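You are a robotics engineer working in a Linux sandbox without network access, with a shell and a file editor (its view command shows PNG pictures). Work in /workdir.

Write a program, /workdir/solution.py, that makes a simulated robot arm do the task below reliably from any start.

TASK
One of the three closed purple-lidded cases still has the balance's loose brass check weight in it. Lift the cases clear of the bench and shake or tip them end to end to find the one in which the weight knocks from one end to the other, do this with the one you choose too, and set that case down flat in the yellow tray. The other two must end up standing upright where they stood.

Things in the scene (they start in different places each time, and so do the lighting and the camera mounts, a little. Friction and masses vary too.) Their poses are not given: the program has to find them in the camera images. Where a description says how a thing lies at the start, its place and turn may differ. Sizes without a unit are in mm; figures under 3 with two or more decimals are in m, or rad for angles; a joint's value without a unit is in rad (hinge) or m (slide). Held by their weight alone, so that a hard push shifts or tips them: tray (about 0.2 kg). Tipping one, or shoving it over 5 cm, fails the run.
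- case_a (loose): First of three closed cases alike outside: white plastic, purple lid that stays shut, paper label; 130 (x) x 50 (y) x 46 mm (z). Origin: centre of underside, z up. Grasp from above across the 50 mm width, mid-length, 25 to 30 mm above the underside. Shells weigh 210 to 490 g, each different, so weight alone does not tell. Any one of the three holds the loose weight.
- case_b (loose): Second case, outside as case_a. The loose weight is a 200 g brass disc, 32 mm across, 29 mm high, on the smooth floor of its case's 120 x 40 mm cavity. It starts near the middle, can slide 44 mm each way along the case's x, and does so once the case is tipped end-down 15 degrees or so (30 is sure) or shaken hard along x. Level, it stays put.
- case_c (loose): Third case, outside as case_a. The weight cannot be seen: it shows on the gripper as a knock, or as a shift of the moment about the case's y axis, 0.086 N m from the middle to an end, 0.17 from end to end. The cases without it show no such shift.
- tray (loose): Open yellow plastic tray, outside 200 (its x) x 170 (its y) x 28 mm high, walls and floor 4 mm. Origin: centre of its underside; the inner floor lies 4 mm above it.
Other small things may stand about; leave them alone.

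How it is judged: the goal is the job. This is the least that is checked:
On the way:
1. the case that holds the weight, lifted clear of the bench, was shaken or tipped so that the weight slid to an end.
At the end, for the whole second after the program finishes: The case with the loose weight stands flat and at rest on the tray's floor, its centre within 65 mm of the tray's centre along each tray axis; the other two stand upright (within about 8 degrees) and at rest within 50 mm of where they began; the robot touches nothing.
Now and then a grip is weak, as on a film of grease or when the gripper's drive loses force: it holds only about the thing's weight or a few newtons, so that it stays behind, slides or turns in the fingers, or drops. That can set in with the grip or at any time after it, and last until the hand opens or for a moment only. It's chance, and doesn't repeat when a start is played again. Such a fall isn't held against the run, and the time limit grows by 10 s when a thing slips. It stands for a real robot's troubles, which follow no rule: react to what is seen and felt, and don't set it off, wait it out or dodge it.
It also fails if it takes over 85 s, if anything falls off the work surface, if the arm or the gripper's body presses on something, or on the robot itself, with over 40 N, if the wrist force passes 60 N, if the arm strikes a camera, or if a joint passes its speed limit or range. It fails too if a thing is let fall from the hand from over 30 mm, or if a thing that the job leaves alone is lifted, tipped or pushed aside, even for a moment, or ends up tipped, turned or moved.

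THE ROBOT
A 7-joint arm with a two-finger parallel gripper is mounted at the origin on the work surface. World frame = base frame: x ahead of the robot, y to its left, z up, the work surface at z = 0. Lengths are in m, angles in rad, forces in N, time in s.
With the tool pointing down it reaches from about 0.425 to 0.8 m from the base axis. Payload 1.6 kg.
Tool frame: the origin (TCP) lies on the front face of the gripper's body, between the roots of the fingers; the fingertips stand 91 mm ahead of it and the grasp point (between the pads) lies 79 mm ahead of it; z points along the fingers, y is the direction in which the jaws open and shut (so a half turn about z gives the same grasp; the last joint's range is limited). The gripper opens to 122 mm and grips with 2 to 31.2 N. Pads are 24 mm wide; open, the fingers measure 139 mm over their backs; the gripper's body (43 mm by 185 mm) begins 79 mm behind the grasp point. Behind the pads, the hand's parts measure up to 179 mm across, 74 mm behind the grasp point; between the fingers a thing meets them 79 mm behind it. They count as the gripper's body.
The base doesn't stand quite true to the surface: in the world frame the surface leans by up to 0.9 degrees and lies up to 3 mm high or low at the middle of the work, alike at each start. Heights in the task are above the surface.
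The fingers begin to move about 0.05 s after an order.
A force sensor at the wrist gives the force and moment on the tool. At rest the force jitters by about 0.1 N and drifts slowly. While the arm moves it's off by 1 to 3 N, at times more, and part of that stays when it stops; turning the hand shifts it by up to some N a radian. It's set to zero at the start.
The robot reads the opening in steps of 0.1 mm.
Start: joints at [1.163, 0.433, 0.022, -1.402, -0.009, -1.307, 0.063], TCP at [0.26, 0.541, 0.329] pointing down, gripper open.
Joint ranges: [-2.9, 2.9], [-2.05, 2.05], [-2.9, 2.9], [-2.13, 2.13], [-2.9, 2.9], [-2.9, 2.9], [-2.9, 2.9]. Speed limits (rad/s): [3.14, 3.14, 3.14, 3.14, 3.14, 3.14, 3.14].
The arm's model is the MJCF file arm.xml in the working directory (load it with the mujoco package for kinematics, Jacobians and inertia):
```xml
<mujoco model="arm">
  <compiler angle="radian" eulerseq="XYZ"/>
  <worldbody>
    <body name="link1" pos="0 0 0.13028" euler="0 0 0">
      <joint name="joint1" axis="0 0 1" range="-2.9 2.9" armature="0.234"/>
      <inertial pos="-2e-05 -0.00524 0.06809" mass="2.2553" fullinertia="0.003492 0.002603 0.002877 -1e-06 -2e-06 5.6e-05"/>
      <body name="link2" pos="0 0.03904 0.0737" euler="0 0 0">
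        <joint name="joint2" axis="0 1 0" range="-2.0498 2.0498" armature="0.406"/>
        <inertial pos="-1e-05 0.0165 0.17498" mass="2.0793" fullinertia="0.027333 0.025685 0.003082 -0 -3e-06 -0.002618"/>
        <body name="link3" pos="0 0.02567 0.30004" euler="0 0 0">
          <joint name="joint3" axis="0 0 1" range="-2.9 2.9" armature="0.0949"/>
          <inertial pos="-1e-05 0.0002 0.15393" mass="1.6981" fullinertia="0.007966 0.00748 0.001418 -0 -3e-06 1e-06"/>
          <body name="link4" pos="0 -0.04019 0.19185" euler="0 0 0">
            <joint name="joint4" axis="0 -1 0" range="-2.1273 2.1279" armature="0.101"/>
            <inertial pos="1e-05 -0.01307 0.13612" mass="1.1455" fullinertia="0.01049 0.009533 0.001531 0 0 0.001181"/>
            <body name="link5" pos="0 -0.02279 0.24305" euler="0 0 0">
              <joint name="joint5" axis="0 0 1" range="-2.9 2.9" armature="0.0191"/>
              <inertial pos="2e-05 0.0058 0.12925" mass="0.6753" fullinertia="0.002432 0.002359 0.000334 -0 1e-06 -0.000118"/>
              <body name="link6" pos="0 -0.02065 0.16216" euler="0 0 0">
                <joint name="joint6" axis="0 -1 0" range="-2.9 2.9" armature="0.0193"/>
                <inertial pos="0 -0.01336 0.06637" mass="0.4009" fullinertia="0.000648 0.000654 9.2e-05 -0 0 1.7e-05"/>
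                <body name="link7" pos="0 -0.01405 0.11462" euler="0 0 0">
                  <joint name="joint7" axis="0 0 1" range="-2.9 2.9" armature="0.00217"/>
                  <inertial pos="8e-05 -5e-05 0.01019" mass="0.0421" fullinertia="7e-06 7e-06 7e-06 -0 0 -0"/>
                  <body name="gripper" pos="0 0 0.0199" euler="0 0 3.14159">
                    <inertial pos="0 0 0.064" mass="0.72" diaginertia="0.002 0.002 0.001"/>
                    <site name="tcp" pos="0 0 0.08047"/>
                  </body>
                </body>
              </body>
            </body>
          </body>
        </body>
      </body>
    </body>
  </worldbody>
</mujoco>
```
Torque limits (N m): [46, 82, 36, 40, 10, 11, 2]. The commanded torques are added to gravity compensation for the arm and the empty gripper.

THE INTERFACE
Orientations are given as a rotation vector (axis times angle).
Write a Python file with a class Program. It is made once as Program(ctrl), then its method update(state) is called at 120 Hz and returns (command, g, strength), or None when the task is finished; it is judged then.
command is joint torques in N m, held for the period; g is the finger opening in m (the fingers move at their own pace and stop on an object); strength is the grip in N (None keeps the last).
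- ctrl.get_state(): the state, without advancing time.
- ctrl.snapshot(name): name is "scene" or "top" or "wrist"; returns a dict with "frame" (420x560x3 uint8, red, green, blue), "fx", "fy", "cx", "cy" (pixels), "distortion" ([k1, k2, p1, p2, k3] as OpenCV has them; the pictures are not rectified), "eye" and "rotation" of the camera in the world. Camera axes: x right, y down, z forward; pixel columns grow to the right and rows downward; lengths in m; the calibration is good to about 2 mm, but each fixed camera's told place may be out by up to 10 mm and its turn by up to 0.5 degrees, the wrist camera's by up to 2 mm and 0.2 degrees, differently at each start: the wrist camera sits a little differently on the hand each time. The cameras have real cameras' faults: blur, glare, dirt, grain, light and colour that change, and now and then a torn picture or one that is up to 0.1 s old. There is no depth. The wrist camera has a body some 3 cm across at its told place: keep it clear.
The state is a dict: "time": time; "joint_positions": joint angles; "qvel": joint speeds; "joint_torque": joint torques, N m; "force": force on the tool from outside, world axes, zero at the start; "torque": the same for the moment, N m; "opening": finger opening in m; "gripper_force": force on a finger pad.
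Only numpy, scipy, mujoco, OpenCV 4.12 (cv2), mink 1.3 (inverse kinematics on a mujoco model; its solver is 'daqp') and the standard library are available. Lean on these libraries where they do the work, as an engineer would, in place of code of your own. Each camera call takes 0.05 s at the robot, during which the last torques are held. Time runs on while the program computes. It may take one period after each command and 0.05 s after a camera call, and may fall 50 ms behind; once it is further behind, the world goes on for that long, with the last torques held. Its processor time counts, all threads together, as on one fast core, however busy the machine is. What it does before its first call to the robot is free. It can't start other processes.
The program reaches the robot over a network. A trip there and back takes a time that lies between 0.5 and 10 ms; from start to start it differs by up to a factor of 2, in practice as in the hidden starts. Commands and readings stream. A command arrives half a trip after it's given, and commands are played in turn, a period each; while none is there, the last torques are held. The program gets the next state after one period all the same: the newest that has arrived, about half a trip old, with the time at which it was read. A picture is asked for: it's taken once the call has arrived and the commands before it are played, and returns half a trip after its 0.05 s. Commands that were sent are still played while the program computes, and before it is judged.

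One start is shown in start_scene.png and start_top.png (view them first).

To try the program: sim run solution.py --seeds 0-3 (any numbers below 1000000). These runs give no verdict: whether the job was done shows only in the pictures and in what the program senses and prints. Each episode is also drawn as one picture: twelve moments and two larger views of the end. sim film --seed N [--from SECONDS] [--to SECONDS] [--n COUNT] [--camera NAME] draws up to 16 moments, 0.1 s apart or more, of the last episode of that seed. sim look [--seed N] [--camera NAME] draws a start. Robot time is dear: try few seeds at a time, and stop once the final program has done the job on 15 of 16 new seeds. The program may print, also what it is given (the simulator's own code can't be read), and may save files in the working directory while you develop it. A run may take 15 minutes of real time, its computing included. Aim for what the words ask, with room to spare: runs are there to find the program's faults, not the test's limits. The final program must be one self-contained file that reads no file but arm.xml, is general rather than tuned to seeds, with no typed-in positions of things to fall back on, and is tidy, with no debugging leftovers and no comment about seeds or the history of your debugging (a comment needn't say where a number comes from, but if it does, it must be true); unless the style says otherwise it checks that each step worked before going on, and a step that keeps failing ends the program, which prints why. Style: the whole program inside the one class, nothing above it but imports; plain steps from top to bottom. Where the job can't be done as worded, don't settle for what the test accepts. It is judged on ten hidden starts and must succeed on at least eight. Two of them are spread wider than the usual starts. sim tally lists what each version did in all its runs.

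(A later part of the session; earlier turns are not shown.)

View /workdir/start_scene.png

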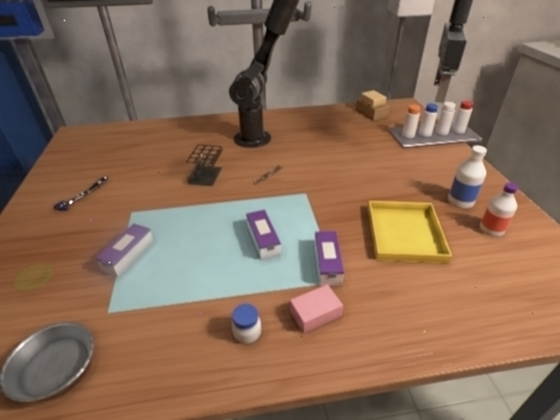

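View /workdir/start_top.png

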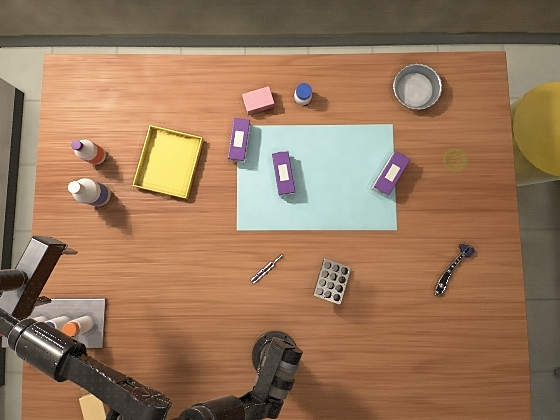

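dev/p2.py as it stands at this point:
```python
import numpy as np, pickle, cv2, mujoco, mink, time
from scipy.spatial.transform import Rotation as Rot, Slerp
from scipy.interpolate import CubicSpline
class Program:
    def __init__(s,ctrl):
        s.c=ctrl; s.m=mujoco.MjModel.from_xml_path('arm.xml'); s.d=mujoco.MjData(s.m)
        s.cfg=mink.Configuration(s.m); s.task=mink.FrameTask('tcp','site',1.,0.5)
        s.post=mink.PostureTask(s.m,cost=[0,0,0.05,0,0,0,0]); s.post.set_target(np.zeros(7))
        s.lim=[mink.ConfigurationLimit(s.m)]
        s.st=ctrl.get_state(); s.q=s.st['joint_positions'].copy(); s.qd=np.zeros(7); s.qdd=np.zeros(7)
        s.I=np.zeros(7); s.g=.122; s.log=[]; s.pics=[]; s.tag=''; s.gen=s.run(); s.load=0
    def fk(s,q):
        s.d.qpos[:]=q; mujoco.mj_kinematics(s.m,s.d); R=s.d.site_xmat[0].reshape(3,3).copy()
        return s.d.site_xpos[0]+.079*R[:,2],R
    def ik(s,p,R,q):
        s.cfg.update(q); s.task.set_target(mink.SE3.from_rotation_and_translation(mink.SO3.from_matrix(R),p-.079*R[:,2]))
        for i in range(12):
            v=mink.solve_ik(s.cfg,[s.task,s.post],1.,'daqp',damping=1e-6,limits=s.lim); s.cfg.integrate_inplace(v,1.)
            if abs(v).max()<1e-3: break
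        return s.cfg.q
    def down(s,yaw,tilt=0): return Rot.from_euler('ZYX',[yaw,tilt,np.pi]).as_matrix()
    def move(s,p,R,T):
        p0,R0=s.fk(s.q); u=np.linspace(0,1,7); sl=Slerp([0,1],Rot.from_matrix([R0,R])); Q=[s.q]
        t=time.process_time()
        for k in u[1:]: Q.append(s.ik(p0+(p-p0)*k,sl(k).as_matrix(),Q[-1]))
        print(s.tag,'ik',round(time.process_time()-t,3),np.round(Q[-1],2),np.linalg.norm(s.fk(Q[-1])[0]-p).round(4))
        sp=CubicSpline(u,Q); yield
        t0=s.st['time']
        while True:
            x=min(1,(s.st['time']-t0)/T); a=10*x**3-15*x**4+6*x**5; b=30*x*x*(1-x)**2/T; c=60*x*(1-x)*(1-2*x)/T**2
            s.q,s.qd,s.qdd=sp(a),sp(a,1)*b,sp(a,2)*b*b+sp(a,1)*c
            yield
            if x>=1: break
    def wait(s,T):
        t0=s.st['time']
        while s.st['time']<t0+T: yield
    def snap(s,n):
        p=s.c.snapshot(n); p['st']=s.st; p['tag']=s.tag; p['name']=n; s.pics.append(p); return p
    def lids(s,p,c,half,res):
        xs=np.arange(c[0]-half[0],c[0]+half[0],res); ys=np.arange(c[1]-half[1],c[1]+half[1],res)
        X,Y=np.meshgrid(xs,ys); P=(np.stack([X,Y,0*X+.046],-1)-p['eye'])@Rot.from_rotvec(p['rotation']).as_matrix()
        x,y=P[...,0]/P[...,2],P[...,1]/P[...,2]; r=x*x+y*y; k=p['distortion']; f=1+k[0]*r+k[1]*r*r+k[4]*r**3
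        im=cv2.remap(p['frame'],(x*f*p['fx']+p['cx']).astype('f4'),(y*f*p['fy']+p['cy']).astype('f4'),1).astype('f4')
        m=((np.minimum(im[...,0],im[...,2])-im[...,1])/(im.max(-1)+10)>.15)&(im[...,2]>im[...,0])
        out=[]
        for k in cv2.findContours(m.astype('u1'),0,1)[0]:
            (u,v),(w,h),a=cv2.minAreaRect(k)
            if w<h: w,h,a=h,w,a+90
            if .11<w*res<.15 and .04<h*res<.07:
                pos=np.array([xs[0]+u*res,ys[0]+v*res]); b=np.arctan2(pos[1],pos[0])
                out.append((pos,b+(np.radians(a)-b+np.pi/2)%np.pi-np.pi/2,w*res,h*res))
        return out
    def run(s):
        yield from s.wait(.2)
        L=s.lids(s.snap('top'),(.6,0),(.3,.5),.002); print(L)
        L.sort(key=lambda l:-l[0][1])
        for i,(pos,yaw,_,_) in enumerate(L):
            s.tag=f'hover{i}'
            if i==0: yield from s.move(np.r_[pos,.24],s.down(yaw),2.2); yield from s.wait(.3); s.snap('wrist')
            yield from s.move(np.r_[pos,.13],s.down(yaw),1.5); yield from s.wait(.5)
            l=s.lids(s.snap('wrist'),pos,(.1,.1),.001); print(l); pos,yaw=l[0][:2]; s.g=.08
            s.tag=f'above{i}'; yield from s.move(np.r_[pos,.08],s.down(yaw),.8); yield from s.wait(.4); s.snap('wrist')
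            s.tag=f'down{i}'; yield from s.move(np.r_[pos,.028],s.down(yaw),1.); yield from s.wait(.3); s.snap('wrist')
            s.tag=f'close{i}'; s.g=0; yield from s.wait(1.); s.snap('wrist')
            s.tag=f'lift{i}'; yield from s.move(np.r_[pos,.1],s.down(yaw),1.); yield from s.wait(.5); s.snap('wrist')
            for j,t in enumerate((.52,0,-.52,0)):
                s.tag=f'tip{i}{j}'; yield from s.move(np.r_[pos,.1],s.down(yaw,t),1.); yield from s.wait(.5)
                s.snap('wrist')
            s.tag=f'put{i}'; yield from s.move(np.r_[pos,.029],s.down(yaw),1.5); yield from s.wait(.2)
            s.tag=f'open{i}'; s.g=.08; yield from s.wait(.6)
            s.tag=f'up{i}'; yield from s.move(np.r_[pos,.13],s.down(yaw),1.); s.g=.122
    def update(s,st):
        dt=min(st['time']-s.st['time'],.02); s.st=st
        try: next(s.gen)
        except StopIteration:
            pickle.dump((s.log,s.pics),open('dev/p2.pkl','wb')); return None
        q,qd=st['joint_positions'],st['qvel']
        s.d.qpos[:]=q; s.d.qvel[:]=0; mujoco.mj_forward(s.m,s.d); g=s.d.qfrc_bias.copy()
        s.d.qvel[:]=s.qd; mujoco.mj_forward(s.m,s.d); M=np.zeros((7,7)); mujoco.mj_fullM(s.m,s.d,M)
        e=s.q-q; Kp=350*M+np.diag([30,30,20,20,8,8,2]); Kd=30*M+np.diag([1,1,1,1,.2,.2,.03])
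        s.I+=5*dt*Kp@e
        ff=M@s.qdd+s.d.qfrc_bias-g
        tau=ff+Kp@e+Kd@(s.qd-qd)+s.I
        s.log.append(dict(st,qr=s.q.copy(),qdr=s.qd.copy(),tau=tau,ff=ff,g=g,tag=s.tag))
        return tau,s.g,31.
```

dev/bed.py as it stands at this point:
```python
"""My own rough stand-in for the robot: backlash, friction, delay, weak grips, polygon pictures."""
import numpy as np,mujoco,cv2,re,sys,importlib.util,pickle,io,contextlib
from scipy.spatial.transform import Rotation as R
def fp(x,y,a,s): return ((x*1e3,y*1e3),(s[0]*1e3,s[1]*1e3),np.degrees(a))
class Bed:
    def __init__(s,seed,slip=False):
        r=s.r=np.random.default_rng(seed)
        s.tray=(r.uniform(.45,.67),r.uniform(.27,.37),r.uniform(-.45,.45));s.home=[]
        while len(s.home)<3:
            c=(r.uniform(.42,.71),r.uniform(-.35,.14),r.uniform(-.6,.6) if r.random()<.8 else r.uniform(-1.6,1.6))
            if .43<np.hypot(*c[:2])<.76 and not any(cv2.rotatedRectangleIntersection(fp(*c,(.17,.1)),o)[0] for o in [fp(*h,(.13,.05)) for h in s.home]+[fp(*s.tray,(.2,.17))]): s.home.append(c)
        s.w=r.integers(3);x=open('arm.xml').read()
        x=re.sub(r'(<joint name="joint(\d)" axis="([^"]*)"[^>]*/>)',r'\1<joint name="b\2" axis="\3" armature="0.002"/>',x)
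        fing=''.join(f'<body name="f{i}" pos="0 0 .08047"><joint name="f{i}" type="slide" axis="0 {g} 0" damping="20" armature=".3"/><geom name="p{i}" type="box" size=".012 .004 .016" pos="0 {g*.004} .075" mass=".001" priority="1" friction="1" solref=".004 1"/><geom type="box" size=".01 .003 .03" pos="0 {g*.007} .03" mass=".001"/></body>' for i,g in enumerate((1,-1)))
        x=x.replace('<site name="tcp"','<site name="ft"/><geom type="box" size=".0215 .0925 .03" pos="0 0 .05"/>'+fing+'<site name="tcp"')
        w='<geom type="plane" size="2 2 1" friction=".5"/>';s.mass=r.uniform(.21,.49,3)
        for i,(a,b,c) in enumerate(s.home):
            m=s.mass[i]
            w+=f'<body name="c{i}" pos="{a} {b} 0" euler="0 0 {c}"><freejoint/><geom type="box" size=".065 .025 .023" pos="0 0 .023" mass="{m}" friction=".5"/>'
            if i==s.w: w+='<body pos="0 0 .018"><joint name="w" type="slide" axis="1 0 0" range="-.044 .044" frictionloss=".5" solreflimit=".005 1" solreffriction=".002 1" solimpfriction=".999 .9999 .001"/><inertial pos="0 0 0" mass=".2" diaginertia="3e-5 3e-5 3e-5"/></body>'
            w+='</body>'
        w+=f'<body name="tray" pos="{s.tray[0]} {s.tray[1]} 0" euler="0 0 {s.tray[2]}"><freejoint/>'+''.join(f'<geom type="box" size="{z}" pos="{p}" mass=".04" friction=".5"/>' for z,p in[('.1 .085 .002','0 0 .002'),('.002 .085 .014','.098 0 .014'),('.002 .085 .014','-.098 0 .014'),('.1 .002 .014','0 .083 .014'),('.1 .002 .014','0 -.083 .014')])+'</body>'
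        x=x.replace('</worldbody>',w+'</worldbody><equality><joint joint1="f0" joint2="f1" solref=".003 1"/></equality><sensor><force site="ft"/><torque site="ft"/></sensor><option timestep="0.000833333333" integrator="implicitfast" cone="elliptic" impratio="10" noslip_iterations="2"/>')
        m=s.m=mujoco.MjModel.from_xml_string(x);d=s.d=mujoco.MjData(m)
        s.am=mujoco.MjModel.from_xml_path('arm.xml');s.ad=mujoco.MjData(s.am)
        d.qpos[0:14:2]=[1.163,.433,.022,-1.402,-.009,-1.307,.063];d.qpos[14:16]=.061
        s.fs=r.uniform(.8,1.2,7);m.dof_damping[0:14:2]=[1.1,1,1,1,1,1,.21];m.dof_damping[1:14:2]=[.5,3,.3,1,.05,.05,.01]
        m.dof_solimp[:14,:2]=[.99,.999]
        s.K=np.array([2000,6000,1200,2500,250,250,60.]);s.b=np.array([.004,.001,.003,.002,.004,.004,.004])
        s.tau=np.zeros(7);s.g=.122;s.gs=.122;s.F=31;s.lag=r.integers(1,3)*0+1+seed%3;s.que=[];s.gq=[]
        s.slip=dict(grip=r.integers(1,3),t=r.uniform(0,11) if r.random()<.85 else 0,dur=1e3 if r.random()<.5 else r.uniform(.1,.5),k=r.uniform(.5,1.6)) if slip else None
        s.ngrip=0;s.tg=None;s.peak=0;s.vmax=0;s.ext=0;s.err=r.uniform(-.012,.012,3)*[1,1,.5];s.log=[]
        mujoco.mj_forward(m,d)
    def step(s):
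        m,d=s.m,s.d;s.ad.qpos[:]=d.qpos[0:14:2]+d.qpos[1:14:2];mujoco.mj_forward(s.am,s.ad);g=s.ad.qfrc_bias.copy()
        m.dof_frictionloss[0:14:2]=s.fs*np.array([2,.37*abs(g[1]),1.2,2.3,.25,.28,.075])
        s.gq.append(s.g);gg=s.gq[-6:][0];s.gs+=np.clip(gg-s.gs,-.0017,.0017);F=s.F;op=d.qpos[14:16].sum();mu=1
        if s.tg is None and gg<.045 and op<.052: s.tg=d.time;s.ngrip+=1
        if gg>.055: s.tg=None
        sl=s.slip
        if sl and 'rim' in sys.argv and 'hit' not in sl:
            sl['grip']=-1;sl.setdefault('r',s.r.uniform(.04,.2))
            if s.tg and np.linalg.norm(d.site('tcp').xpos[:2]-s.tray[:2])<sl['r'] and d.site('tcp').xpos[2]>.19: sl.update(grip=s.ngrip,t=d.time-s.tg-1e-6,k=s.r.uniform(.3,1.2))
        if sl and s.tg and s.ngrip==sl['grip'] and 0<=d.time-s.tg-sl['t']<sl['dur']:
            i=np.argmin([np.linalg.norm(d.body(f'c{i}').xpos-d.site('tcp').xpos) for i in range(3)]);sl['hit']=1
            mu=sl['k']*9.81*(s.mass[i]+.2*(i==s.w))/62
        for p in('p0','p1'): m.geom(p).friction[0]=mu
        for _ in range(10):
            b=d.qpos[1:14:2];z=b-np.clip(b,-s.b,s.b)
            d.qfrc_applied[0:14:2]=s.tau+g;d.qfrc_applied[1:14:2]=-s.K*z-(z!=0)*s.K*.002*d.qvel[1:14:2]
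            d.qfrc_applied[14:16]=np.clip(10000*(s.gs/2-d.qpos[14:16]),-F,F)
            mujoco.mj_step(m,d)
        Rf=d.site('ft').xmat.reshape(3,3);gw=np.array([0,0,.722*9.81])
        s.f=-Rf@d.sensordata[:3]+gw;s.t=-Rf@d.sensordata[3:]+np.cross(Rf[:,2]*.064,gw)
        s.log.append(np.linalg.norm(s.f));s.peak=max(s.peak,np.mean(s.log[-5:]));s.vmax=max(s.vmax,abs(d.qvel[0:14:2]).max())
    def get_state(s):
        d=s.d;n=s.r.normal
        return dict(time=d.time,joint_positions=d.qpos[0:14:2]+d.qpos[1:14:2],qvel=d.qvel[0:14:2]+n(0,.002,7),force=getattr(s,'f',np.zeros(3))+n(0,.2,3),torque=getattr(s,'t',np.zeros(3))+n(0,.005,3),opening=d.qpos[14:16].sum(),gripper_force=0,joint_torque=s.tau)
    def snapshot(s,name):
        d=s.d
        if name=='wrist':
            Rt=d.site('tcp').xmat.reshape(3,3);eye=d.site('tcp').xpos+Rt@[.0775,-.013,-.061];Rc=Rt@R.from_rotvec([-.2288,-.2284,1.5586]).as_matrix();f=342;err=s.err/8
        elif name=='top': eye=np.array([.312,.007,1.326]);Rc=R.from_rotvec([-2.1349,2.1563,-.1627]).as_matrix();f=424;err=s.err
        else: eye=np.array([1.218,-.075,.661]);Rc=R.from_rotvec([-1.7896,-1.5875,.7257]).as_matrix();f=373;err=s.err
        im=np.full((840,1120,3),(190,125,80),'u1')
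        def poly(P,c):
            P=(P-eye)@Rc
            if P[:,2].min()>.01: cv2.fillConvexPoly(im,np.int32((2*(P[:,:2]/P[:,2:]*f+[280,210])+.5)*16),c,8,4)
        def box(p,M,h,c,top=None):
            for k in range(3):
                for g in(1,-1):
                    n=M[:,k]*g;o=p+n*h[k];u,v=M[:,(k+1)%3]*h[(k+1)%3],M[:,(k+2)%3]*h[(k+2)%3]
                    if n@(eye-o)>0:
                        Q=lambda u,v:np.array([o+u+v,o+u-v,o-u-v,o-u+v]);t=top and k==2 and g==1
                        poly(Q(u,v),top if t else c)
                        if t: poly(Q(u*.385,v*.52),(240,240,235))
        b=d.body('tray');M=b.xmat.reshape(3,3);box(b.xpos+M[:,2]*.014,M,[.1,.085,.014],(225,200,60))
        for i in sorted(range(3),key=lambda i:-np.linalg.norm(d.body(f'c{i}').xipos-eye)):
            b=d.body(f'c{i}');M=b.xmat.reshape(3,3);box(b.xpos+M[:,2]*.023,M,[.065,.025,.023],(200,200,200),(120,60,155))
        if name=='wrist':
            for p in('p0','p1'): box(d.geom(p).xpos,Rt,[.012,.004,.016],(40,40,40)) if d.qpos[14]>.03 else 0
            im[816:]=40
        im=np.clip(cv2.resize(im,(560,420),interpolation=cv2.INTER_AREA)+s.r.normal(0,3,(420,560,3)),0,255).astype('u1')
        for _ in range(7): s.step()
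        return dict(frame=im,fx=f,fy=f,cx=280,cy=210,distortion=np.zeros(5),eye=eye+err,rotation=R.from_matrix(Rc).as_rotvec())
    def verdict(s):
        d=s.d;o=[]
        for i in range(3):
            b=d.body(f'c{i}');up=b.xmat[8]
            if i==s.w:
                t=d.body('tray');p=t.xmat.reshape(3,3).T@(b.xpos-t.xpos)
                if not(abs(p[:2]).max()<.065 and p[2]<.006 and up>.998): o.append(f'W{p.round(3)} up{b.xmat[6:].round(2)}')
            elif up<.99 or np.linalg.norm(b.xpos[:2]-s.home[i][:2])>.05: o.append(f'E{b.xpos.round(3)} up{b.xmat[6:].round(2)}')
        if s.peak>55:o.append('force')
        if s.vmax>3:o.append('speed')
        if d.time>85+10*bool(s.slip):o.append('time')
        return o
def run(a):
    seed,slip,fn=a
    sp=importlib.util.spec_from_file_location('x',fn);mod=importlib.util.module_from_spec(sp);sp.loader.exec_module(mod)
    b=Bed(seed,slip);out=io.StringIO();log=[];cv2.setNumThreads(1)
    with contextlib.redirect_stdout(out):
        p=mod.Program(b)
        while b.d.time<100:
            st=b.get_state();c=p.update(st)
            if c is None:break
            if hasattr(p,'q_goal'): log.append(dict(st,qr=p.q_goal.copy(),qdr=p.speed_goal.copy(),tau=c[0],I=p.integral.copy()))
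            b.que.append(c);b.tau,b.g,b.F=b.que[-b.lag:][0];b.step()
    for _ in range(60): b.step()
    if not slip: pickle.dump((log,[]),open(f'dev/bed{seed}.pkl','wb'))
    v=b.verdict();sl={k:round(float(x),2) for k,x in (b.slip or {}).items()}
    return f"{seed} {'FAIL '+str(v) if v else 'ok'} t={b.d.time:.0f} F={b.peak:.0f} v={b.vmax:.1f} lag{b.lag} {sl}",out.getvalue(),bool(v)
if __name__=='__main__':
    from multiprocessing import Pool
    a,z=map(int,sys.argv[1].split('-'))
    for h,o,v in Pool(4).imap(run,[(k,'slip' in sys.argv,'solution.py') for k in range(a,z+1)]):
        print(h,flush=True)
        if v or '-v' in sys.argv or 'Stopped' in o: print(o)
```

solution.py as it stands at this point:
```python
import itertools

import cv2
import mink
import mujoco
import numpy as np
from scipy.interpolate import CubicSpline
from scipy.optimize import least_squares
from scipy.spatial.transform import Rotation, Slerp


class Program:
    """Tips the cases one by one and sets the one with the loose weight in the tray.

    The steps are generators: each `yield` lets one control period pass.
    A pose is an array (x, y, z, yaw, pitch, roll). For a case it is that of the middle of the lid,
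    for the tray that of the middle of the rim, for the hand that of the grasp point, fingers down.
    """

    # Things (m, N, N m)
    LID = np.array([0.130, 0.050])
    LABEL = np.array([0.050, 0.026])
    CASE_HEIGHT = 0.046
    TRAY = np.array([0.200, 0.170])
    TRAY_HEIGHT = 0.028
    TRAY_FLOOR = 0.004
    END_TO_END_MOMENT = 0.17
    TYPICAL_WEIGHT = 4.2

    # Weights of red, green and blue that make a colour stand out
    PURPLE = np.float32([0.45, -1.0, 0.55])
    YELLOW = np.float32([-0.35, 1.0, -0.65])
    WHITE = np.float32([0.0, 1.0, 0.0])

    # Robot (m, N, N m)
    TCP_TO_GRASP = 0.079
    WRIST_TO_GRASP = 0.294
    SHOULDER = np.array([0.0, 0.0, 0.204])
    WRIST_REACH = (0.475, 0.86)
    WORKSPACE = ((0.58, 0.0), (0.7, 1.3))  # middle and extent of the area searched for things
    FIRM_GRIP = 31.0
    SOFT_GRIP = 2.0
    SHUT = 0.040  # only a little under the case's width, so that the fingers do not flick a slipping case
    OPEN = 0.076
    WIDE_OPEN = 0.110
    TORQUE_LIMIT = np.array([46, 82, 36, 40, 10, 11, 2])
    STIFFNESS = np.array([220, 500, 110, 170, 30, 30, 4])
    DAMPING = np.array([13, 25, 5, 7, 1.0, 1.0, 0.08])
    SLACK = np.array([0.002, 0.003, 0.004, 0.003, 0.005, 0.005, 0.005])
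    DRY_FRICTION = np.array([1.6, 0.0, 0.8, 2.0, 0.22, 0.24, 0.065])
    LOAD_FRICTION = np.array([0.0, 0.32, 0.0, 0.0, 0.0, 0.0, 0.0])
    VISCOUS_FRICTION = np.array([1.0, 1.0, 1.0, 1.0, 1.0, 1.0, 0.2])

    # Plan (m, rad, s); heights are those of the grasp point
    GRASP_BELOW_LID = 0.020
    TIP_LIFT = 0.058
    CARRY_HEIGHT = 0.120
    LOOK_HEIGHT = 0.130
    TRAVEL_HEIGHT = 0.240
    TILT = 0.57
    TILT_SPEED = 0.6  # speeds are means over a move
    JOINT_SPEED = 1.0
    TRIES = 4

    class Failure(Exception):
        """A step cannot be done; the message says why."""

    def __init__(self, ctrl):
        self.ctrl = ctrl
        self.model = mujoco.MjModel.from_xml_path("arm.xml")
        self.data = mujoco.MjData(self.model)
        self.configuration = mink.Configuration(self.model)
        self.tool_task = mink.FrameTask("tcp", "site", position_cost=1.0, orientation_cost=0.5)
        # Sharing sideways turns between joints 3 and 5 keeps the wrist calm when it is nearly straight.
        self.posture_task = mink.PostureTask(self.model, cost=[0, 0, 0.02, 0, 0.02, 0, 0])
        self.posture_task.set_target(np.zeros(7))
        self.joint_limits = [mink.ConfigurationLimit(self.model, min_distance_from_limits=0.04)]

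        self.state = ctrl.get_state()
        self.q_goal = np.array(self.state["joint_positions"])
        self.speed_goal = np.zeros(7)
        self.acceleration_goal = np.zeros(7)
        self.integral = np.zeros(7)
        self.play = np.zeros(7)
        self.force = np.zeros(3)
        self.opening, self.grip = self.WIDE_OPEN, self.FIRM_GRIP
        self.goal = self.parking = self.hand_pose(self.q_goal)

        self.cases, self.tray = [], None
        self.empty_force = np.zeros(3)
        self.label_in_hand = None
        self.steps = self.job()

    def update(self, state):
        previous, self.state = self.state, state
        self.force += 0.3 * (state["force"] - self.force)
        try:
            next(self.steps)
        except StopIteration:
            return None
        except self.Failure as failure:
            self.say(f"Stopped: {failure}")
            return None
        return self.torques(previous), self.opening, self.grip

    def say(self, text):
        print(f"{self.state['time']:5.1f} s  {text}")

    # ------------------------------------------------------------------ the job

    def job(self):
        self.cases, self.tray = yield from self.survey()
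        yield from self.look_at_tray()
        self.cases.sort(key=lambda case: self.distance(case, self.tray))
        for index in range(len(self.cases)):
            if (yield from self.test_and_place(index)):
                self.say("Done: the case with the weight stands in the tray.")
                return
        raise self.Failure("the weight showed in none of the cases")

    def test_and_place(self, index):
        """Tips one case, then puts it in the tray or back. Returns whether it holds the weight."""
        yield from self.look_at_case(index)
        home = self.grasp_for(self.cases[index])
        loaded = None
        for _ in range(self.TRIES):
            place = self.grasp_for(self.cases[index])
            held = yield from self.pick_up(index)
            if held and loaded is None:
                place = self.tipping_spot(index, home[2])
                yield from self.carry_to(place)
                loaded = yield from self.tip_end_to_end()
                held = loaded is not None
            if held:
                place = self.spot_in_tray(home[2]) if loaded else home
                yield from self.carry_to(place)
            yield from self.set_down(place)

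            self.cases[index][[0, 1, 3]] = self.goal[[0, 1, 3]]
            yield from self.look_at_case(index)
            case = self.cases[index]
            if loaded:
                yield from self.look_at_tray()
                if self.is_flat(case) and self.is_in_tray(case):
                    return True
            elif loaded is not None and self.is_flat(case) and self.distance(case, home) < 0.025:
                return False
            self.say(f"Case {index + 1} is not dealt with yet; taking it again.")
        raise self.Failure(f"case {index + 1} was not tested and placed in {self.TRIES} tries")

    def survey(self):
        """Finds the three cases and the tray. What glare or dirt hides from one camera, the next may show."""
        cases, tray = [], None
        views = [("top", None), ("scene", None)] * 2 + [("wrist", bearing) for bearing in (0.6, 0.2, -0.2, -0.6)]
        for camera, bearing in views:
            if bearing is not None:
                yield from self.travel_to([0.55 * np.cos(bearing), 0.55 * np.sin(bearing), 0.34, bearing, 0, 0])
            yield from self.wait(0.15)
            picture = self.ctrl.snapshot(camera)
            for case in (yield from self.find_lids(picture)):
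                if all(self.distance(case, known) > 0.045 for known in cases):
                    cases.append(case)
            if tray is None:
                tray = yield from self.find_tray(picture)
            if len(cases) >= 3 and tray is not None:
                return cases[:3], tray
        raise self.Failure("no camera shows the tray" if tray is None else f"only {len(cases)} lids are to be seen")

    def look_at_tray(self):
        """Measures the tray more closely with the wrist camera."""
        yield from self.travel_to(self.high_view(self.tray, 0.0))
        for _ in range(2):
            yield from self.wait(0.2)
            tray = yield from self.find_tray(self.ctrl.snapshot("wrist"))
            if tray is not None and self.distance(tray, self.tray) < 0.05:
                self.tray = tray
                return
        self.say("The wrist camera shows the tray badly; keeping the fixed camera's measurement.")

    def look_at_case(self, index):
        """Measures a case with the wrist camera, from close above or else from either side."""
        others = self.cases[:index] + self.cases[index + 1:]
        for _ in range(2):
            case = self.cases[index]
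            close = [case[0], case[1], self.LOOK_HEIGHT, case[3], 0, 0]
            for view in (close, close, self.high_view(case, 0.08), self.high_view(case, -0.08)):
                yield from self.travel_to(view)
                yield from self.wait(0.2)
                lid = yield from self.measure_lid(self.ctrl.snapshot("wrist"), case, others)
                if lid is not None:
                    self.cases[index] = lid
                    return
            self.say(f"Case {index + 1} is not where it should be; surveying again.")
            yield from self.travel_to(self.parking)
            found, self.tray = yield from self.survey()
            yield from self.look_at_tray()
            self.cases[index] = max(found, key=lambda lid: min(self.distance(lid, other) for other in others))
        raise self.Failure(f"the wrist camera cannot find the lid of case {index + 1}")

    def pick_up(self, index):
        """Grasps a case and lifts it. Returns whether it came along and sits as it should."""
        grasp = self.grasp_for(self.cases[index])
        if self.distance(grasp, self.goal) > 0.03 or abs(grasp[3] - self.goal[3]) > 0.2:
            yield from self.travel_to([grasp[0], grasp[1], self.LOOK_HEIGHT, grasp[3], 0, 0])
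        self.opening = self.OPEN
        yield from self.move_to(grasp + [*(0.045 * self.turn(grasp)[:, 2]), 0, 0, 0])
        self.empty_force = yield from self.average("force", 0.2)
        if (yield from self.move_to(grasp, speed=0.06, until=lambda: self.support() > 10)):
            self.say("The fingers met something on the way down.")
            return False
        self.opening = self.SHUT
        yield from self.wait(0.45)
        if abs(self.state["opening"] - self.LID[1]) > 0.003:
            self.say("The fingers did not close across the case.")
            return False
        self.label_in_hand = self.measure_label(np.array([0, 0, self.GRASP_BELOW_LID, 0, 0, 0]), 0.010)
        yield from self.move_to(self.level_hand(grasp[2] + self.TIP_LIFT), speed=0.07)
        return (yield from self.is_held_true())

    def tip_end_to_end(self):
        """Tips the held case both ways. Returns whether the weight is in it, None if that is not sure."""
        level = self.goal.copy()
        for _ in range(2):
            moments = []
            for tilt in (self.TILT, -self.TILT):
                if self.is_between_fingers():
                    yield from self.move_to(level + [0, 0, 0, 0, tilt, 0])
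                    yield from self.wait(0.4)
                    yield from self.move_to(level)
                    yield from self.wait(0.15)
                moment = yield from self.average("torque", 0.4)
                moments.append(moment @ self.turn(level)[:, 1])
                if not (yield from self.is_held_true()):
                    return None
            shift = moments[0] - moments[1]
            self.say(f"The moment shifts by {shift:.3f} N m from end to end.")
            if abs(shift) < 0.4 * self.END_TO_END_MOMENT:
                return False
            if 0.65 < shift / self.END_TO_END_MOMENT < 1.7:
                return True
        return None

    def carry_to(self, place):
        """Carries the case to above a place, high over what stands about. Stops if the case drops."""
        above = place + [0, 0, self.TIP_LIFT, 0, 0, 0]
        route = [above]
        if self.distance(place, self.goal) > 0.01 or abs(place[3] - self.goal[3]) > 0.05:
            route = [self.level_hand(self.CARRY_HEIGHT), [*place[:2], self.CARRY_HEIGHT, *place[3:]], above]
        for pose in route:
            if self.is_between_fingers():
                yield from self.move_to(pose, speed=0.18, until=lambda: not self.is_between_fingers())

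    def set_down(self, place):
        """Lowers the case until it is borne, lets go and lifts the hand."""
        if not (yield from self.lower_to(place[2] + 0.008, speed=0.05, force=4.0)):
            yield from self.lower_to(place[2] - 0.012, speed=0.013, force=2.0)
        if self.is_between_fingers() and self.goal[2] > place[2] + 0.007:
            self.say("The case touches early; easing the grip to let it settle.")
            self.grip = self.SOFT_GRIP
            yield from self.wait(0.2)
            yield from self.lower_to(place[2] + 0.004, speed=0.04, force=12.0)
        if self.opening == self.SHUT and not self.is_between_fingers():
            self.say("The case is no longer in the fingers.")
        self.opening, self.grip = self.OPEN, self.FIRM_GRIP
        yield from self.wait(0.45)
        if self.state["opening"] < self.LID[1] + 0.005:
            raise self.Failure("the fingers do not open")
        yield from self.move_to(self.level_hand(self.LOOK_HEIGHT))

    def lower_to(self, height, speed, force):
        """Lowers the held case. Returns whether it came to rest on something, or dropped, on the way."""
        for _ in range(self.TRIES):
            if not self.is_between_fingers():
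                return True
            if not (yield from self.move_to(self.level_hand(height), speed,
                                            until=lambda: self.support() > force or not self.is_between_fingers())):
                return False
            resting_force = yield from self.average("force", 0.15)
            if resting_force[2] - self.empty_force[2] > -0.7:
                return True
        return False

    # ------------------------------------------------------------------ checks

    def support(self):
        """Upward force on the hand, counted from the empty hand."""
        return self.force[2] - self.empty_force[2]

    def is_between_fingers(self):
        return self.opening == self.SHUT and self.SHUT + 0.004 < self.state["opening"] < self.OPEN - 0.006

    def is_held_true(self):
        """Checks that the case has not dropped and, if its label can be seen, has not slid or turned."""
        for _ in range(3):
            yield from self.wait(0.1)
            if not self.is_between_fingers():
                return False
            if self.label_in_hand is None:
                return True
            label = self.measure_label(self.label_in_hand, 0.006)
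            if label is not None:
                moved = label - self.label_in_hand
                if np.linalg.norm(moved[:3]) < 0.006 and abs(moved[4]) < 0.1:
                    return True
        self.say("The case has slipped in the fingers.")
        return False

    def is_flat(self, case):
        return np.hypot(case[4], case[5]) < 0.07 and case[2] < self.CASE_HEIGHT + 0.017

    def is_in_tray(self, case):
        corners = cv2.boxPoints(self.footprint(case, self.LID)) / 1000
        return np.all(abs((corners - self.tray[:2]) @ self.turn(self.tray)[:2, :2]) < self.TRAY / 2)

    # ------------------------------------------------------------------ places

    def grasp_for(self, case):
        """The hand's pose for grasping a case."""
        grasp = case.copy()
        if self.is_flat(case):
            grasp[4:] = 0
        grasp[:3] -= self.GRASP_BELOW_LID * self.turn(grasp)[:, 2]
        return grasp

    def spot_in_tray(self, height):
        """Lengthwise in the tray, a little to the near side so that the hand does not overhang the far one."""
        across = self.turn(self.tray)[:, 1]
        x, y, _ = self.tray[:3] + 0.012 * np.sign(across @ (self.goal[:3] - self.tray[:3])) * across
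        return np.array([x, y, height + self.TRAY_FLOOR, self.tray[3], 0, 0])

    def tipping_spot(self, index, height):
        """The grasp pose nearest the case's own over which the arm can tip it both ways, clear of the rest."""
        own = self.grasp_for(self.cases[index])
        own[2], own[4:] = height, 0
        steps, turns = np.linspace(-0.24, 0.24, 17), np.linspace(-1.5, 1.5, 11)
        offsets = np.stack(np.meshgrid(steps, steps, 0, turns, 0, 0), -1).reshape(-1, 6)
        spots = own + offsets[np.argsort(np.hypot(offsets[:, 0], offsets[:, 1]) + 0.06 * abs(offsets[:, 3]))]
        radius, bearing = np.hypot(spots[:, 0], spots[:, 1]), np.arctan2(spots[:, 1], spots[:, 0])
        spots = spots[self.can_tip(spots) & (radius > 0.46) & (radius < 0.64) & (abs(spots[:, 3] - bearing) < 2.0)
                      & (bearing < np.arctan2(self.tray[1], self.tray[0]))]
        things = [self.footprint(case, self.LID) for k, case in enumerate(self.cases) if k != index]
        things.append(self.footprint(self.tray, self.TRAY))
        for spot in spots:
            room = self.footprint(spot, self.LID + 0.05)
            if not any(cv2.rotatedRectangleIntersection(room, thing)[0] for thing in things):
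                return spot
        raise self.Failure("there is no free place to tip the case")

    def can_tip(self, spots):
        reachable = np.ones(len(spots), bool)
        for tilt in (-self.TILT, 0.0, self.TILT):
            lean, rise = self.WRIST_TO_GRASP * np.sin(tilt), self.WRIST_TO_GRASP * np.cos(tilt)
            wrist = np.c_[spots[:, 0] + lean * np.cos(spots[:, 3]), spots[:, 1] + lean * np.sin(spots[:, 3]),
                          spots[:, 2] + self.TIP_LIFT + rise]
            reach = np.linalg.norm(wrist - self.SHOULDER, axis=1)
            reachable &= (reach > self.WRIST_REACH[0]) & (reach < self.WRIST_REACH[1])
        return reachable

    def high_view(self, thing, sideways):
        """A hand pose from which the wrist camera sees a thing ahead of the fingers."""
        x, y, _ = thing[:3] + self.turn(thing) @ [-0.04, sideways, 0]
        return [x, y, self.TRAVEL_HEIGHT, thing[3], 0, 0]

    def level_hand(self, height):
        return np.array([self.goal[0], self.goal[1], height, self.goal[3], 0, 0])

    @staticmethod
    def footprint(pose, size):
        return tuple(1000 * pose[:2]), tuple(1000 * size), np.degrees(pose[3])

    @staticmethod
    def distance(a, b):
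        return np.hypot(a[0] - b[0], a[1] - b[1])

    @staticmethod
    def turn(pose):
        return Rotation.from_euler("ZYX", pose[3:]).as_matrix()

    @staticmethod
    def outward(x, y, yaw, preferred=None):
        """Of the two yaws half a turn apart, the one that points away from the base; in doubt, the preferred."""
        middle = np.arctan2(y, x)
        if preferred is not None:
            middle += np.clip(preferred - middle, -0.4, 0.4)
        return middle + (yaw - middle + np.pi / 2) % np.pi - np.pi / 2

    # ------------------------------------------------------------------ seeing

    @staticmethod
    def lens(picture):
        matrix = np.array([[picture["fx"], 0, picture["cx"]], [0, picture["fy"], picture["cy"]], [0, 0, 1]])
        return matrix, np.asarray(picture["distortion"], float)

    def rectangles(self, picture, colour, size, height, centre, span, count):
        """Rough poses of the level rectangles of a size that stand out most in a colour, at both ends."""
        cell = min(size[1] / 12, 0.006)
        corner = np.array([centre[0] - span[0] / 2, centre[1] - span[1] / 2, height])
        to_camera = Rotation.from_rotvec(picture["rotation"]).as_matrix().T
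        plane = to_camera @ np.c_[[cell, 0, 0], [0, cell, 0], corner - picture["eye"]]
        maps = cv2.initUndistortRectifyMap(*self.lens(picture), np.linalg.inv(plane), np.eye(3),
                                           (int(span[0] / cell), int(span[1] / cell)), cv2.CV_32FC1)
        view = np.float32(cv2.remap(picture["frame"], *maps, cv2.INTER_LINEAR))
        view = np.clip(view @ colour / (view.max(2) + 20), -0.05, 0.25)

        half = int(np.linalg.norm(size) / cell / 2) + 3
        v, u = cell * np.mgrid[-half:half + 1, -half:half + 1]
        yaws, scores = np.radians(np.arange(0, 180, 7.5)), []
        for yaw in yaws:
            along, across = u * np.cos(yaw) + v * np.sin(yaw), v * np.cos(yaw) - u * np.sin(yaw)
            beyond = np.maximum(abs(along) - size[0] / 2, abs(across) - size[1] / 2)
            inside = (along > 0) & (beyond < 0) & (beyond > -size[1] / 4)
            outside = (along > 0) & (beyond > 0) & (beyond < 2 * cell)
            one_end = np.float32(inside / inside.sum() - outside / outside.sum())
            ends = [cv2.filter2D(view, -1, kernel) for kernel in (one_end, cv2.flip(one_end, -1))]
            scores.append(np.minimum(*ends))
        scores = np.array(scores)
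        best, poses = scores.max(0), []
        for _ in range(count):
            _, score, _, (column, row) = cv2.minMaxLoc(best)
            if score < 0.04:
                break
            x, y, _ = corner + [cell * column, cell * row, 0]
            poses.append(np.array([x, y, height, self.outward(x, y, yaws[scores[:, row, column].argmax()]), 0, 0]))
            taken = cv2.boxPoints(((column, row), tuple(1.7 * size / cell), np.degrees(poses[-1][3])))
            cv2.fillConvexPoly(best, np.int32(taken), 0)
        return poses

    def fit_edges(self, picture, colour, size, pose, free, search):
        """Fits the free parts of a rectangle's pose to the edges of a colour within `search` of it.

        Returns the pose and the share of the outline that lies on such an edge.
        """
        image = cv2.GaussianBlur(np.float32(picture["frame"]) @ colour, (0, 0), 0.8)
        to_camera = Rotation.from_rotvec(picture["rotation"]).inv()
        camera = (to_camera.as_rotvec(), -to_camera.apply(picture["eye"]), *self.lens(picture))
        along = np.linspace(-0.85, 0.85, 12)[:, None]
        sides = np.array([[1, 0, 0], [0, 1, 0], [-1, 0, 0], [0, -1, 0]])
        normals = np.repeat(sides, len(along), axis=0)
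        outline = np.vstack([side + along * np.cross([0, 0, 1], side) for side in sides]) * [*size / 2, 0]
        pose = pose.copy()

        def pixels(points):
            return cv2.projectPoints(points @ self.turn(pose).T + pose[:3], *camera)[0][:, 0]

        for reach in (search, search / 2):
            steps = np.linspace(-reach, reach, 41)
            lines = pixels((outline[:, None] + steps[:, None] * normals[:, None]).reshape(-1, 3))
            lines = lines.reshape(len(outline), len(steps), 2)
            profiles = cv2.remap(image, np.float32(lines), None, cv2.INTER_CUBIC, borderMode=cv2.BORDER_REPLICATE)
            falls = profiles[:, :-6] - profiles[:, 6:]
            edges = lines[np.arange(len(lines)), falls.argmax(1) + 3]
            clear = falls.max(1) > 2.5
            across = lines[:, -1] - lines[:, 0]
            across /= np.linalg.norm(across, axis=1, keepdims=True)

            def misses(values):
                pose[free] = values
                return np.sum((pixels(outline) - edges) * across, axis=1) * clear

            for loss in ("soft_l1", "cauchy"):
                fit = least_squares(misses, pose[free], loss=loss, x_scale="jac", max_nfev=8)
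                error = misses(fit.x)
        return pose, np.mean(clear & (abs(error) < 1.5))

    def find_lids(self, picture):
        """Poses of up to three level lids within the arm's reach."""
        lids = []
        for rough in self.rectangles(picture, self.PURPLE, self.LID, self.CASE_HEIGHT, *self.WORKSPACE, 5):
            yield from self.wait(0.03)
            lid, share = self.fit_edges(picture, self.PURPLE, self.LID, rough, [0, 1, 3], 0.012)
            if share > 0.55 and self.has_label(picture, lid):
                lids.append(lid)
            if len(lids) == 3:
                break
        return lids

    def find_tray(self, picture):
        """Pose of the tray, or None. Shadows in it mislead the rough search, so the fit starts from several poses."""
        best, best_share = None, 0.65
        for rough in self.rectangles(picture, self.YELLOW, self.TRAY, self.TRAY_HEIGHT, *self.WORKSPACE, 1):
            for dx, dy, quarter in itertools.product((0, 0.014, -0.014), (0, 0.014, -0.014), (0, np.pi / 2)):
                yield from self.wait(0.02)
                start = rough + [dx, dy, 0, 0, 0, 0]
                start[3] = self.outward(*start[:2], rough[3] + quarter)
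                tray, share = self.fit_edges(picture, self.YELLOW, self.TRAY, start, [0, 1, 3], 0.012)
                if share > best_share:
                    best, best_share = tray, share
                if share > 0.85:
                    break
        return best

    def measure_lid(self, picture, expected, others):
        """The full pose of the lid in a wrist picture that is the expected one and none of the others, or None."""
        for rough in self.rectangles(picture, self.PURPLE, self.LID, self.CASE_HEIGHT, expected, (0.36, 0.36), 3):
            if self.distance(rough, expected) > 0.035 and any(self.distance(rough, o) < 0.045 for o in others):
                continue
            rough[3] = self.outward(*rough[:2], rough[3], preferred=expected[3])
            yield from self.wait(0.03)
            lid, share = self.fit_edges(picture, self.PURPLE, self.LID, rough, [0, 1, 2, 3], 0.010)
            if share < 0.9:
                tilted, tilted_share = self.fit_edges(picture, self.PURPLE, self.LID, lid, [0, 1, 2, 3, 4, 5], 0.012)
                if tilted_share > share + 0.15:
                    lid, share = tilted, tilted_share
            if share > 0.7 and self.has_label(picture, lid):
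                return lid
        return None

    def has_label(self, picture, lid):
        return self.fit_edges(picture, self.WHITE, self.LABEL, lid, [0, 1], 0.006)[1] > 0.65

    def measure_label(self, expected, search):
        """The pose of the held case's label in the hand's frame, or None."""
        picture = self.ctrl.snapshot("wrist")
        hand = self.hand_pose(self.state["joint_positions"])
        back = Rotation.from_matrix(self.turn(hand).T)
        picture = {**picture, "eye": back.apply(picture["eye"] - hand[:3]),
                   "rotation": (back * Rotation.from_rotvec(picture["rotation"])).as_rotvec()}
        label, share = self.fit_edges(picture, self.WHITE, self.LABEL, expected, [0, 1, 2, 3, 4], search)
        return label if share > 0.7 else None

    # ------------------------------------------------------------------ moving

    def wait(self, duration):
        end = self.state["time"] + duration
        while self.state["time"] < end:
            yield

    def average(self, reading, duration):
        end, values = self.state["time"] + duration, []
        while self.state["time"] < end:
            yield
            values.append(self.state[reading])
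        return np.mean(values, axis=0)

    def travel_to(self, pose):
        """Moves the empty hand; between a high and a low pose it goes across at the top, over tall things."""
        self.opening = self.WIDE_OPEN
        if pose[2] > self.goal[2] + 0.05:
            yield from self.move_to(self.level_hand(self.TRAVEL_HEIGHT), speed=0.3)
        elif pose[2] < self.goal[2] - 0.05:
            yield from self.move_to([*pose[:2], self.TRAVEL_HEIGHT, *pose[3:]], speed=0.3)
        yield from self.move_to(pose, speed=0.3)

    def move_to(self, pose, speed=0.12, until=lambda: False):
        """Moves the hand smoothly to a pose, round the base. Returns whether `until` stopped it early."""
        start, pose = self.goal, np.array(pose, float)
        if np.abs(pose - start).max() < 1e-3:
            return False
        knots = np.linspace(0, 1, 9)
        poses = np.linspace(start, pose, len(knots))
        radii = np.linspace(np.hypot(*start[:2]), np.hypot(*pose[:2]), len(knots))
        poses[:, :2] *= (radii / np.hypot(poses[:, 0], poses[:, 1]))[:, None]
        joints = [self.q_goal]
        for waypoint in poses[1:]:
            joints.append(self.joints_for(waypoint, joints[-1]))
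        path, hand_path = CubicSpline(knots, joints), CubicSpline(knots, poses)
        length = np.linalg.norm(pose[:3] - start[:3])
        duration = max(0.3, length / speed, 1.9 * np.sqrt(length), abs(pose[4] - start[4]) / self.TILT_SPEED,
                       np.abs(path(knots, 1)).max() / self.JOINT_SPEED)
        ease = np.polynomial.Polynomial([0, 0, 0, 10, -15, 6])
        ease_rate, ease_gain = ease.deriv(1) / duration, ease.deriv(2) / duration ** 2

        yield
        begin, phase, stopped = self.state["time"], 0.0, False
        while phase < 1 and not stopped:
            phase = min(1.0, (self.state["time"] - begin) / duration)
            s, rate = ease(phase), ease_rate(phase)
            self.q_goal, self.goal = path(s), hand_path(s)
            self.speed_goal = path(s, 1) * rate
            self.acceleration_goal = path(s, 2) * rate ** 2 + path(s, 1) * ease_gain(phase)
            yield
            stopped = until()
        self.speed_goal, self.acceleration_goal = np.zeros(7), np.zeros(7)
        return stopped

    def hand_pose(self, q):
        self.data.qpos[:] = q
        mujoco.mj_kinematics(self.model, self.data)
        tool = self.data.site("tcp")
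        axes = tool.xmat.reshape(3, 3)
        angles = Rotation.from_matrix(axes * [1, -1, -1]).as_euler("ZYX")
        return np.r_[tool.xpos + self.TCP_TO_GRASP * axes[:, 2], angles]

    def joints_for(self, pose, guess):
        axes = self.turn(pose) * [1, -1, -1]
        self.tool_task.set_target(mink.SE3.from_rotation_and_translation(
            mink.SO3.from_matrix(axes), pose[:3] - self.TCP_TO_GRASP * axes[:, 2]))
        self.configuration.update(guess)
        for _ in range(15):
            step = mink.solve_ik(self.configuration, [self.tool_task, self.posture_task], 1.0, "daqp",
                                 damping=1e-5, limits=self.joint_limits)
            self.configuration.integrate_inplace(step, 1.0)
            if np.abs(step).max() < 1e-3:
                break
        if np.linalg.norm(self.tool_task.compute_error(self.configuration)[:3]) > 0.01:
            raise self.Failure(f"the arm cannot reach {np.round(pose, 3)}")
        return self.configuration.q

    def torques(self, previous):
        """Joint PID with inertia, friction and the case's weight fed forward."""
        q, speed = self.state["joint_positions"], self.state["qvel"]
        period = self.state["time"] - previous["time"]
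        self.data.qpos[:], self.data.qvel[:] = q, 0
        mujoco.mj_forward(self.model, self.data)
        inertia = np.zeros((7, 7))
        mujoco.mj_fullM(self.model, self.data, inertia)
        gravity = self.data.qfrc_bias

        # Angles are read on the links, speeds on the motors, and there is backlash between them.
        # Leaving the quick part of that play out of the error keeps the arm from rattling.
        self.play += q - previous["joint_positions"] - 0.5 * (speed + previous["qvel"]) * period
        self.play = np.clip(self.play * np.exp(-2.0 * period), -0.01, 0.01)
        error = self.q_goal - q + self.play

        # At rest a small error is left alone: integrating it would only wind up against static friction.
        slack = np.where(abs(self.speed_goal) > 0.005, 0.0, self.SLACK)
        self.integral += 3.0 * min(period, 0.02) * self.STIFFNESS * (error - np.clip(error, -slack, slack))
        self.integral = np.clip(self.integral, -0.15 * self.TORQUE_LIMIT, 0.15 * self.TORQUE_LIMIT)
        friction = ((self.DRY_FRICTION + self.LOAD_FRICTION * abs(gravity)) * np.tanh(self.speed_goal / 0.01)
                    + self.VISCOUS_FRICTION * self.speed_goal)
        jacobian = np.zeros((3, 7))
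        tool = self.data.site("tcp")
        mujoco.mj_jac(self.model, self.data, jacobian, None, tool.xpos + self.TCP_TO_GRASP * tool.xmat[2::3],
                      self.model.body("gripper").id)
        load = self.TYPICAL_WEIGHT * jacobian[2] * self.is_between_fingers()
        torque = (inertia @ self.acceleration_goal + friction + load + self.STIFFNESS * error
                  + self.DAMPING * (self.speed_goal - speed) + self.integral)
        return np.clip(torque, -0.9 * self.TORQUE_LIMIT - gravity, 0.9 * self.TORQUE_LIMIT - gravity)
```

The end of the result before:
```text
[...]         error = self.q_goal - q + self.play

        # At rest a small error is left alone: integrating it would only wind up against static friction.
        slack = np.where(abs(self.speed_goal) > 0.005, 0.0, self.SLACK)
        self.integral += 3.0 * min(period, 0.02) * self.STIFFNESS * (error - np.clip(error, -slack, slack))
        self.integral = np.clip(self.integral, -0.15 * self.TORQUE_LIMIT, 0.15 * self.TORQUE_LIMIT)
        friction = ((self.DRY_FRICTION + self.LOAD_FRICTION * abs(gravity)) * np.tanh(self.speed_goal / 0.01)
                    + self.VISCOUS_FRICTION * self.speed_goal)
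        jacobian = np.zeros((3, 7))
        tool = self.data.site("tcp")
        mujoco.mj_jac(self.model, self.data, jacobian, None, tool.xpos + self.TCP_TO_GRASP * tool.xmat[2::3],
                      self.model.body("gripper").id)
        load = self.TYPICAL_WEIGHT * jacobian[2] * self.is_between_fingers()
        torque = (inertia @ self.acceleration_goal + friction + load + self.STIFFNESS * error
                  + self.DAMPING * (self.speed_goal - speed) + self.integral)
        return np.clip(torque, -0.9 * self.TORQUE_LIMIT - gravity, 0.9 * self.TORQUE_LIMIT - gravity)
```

```bash
cd /workdir; export OMP_NUM_THREADS=1 OPENBLAS_NUM_THREADS=1; python - <<'E'
s=open('solution.py').read()
def rep(a,b):
    global s
    assert a in s,a
    s=s.replace(a,b)
rep("import Rotation, Slerp","import Rotation")
rep('''        self.data = mujoco''','''        self.model.site("tcp").pos[2] += self.TCP_TO_GRASP  # from here on the site marks the grasp point
        self.data = mujoco''')
rep('''        self.tool_task = mink.FrameTask("tcp", "site", position_cost=1.0, orientation_cost=0.5)''','''        # Position counts most: at the very edge of its reach the hand leans a little rather than miss.
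        self.tool_task = mink.FrameTask("tcp", "site", position_cost=1.0, orientation_cost=0.1)''')
rep("[0, 0, 0.02, 0, 0.02, 0, 0]","[0, 0, 0.004, 0, 0.004, 0, 0]");rep("damping=1e-5","damping=1e-6")
rep('''        axes = tool.xmat.reshape(3, 3)
        angles = Rotation.from_matrix(axes * [1, -1, -1]).as_euler("ZYX")
        return np.r_[tool.xpos + self.TCP_TO_GRASP * axes[:, 2], angles]''','''        return np.r_[tool.xpos, Rotation.from_matrix(tool.xmat.reshape(3, 3) * [1, -1, -1]).as_euler("ZYX")]''')
rep('''        axes = self.turn(pose) * [1, -1, -1]
        self.tool_task.set_target(mink.SE3.from_rotation_and_translation(
            mink.SO3.from_matrix(axes), pose[:3] - self.TCP_TO_GRASP * axes[:, 2]))''','''        axes = mink.SO3.from_matrix(self.turn(pose) * [1, -1, -1])
        self.tool_task.set_target(mink.SE3.from_rotation_and_translation(axes, pose[:3]))''')
rep('''        tool = self.data.site("tcp")
        mujoco.mj_jac(self.model, self.data, jacobian, None, tool.xpos + self.TCP_TO_GRASP * tool.xmat[2::3],
                      self.model.body("gripper").id)''','''        mujoco.mj_jacSite(self.model, self.data, jacobian, None, self.model.site("tcp").id)''')
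rep("keeping the fixed camera's measurement","keeping the earlier measurement")
rep('''        home = self.grasp_for(self.cases[index])
''','''        home = self.grasp_for(self.cases[index])
        home[4:] = 0
''')
rep('''    def is_held_true(self):''','''    def is_held_true(self):''')
s=s.replace("is_held_true","is_held_in_place")
open('solution.py','w').write(s)
s=open('dev/bed.py').read()
rep("r.uniform(.45,.67),r.uniform(.27,.37)","r.uniform(.38,.67),r.uniform(.18,.4)")
rep("r.uniform(.42,.71),r.uniform(-.35,.14)","r.uniform(.38,.76),r.uniform(-.42,.16)")
rep(".43<np.hypot(*c[:2])<.76",".415<np.hypot(*c[:2])<.8")
rep("s.vmax=max(","s.q4=max(getattr(s,'q4',0),abs(d.qpos[6]+d.qpos[7]));s.vmax=max(")
rep("        if s.vmax>3","        if s.q4>2.12:o.append('range')\n        if s.vmax>3")
rep("lag{b.lag}","q4={b.q4:.3f} lag{b.lag}")
open('dev/bed.py','w').write(s)
E
python - <<'E'
import sys,numpy as np;sys.path.insert(0,'.');from solution import Program as P
np.set_printoptions(precision=4,suppress=True)
class C:
    def get_state(s): return dict(time=0,joint_positions=np.array([1.163,.433,.022,-1.402,-.009,-1.307,.063]))
s=P(C());print(s.goal)
for r in(.4,.42,.44,.8):
  for yaw in (0,1.5):
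    q=s.joints_for(np.array([r,0,.028,yaw,0,0]),np.array([0,.6,0,-1.5,0,-1,-yaw]));print(r,q,s.hand_pose(q))
E
python dev/bed.py 500-599 > dev/out.txt; grep -c " ok " dev/out.txt; grep -v " ok " dev/out.txt;  grep -E " ok .*(F=[2-9][0-9]|t=(6[5-9]|[789][0-9])|q4=2.1|v=2.[4-9])" dev/out.txt; rm -f dev/bed5*.pkl
```

```text
[0.2597 0.5407 0.2501 1.1223 0.0003 0.0005]
0.4 [ 0.5122  0.5278 -0.5553 -2.0873  0.4533 -0.6518 -0.3511] [ 0.4002 -0.      0.0281  0.      0.0066  0.    ]
0.4 [ 0.5122  0.5278 -0.5553 -2.0873  0.4533 -0.6518 -1.8511] [ 0.4002 -0.      0.0281  1.5     0.0005  0.0066]
0.42 [ 0.312   0.4645 -0.2949 -2.0873  0.2255 -0.6224 -0.1379] [ 0.4201  0.      0.028  -0.      0.003  -0.    ]
0.42 [ 0.312   0.4645 -0.2949 -2.0873  0.2255 -0.6224 -1.6379] [0.4201 0.     0.028  1.5    0.0002 0.003 ]
0.44 [ 0.1077  0.4335 -0.041  -2.0873  0.0296 -0.6218  0.0464] [ 0.44    0.      0.028   0.      0.0004 -0.    ]
0.44 [ 0.1077  0.4335 -0.041  -2.0873  0.0296 -0.6218 -1.4536] [0.44   0.     0.028  1.5    0.     0.0004]
0.8 [ 0.0412  1.0193  0.     -0.9035 -0.     -1.2188  0.0412] [ 0.8    0.     0.028  0.    -0.    -0.   ]
0.8 [ 0.0412  1.0193  0.     -0.9035 -0.     -1.2188 -1.4588] [ 0.8    0.     0.028  1.5   -0.    -0.   ]
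100
```

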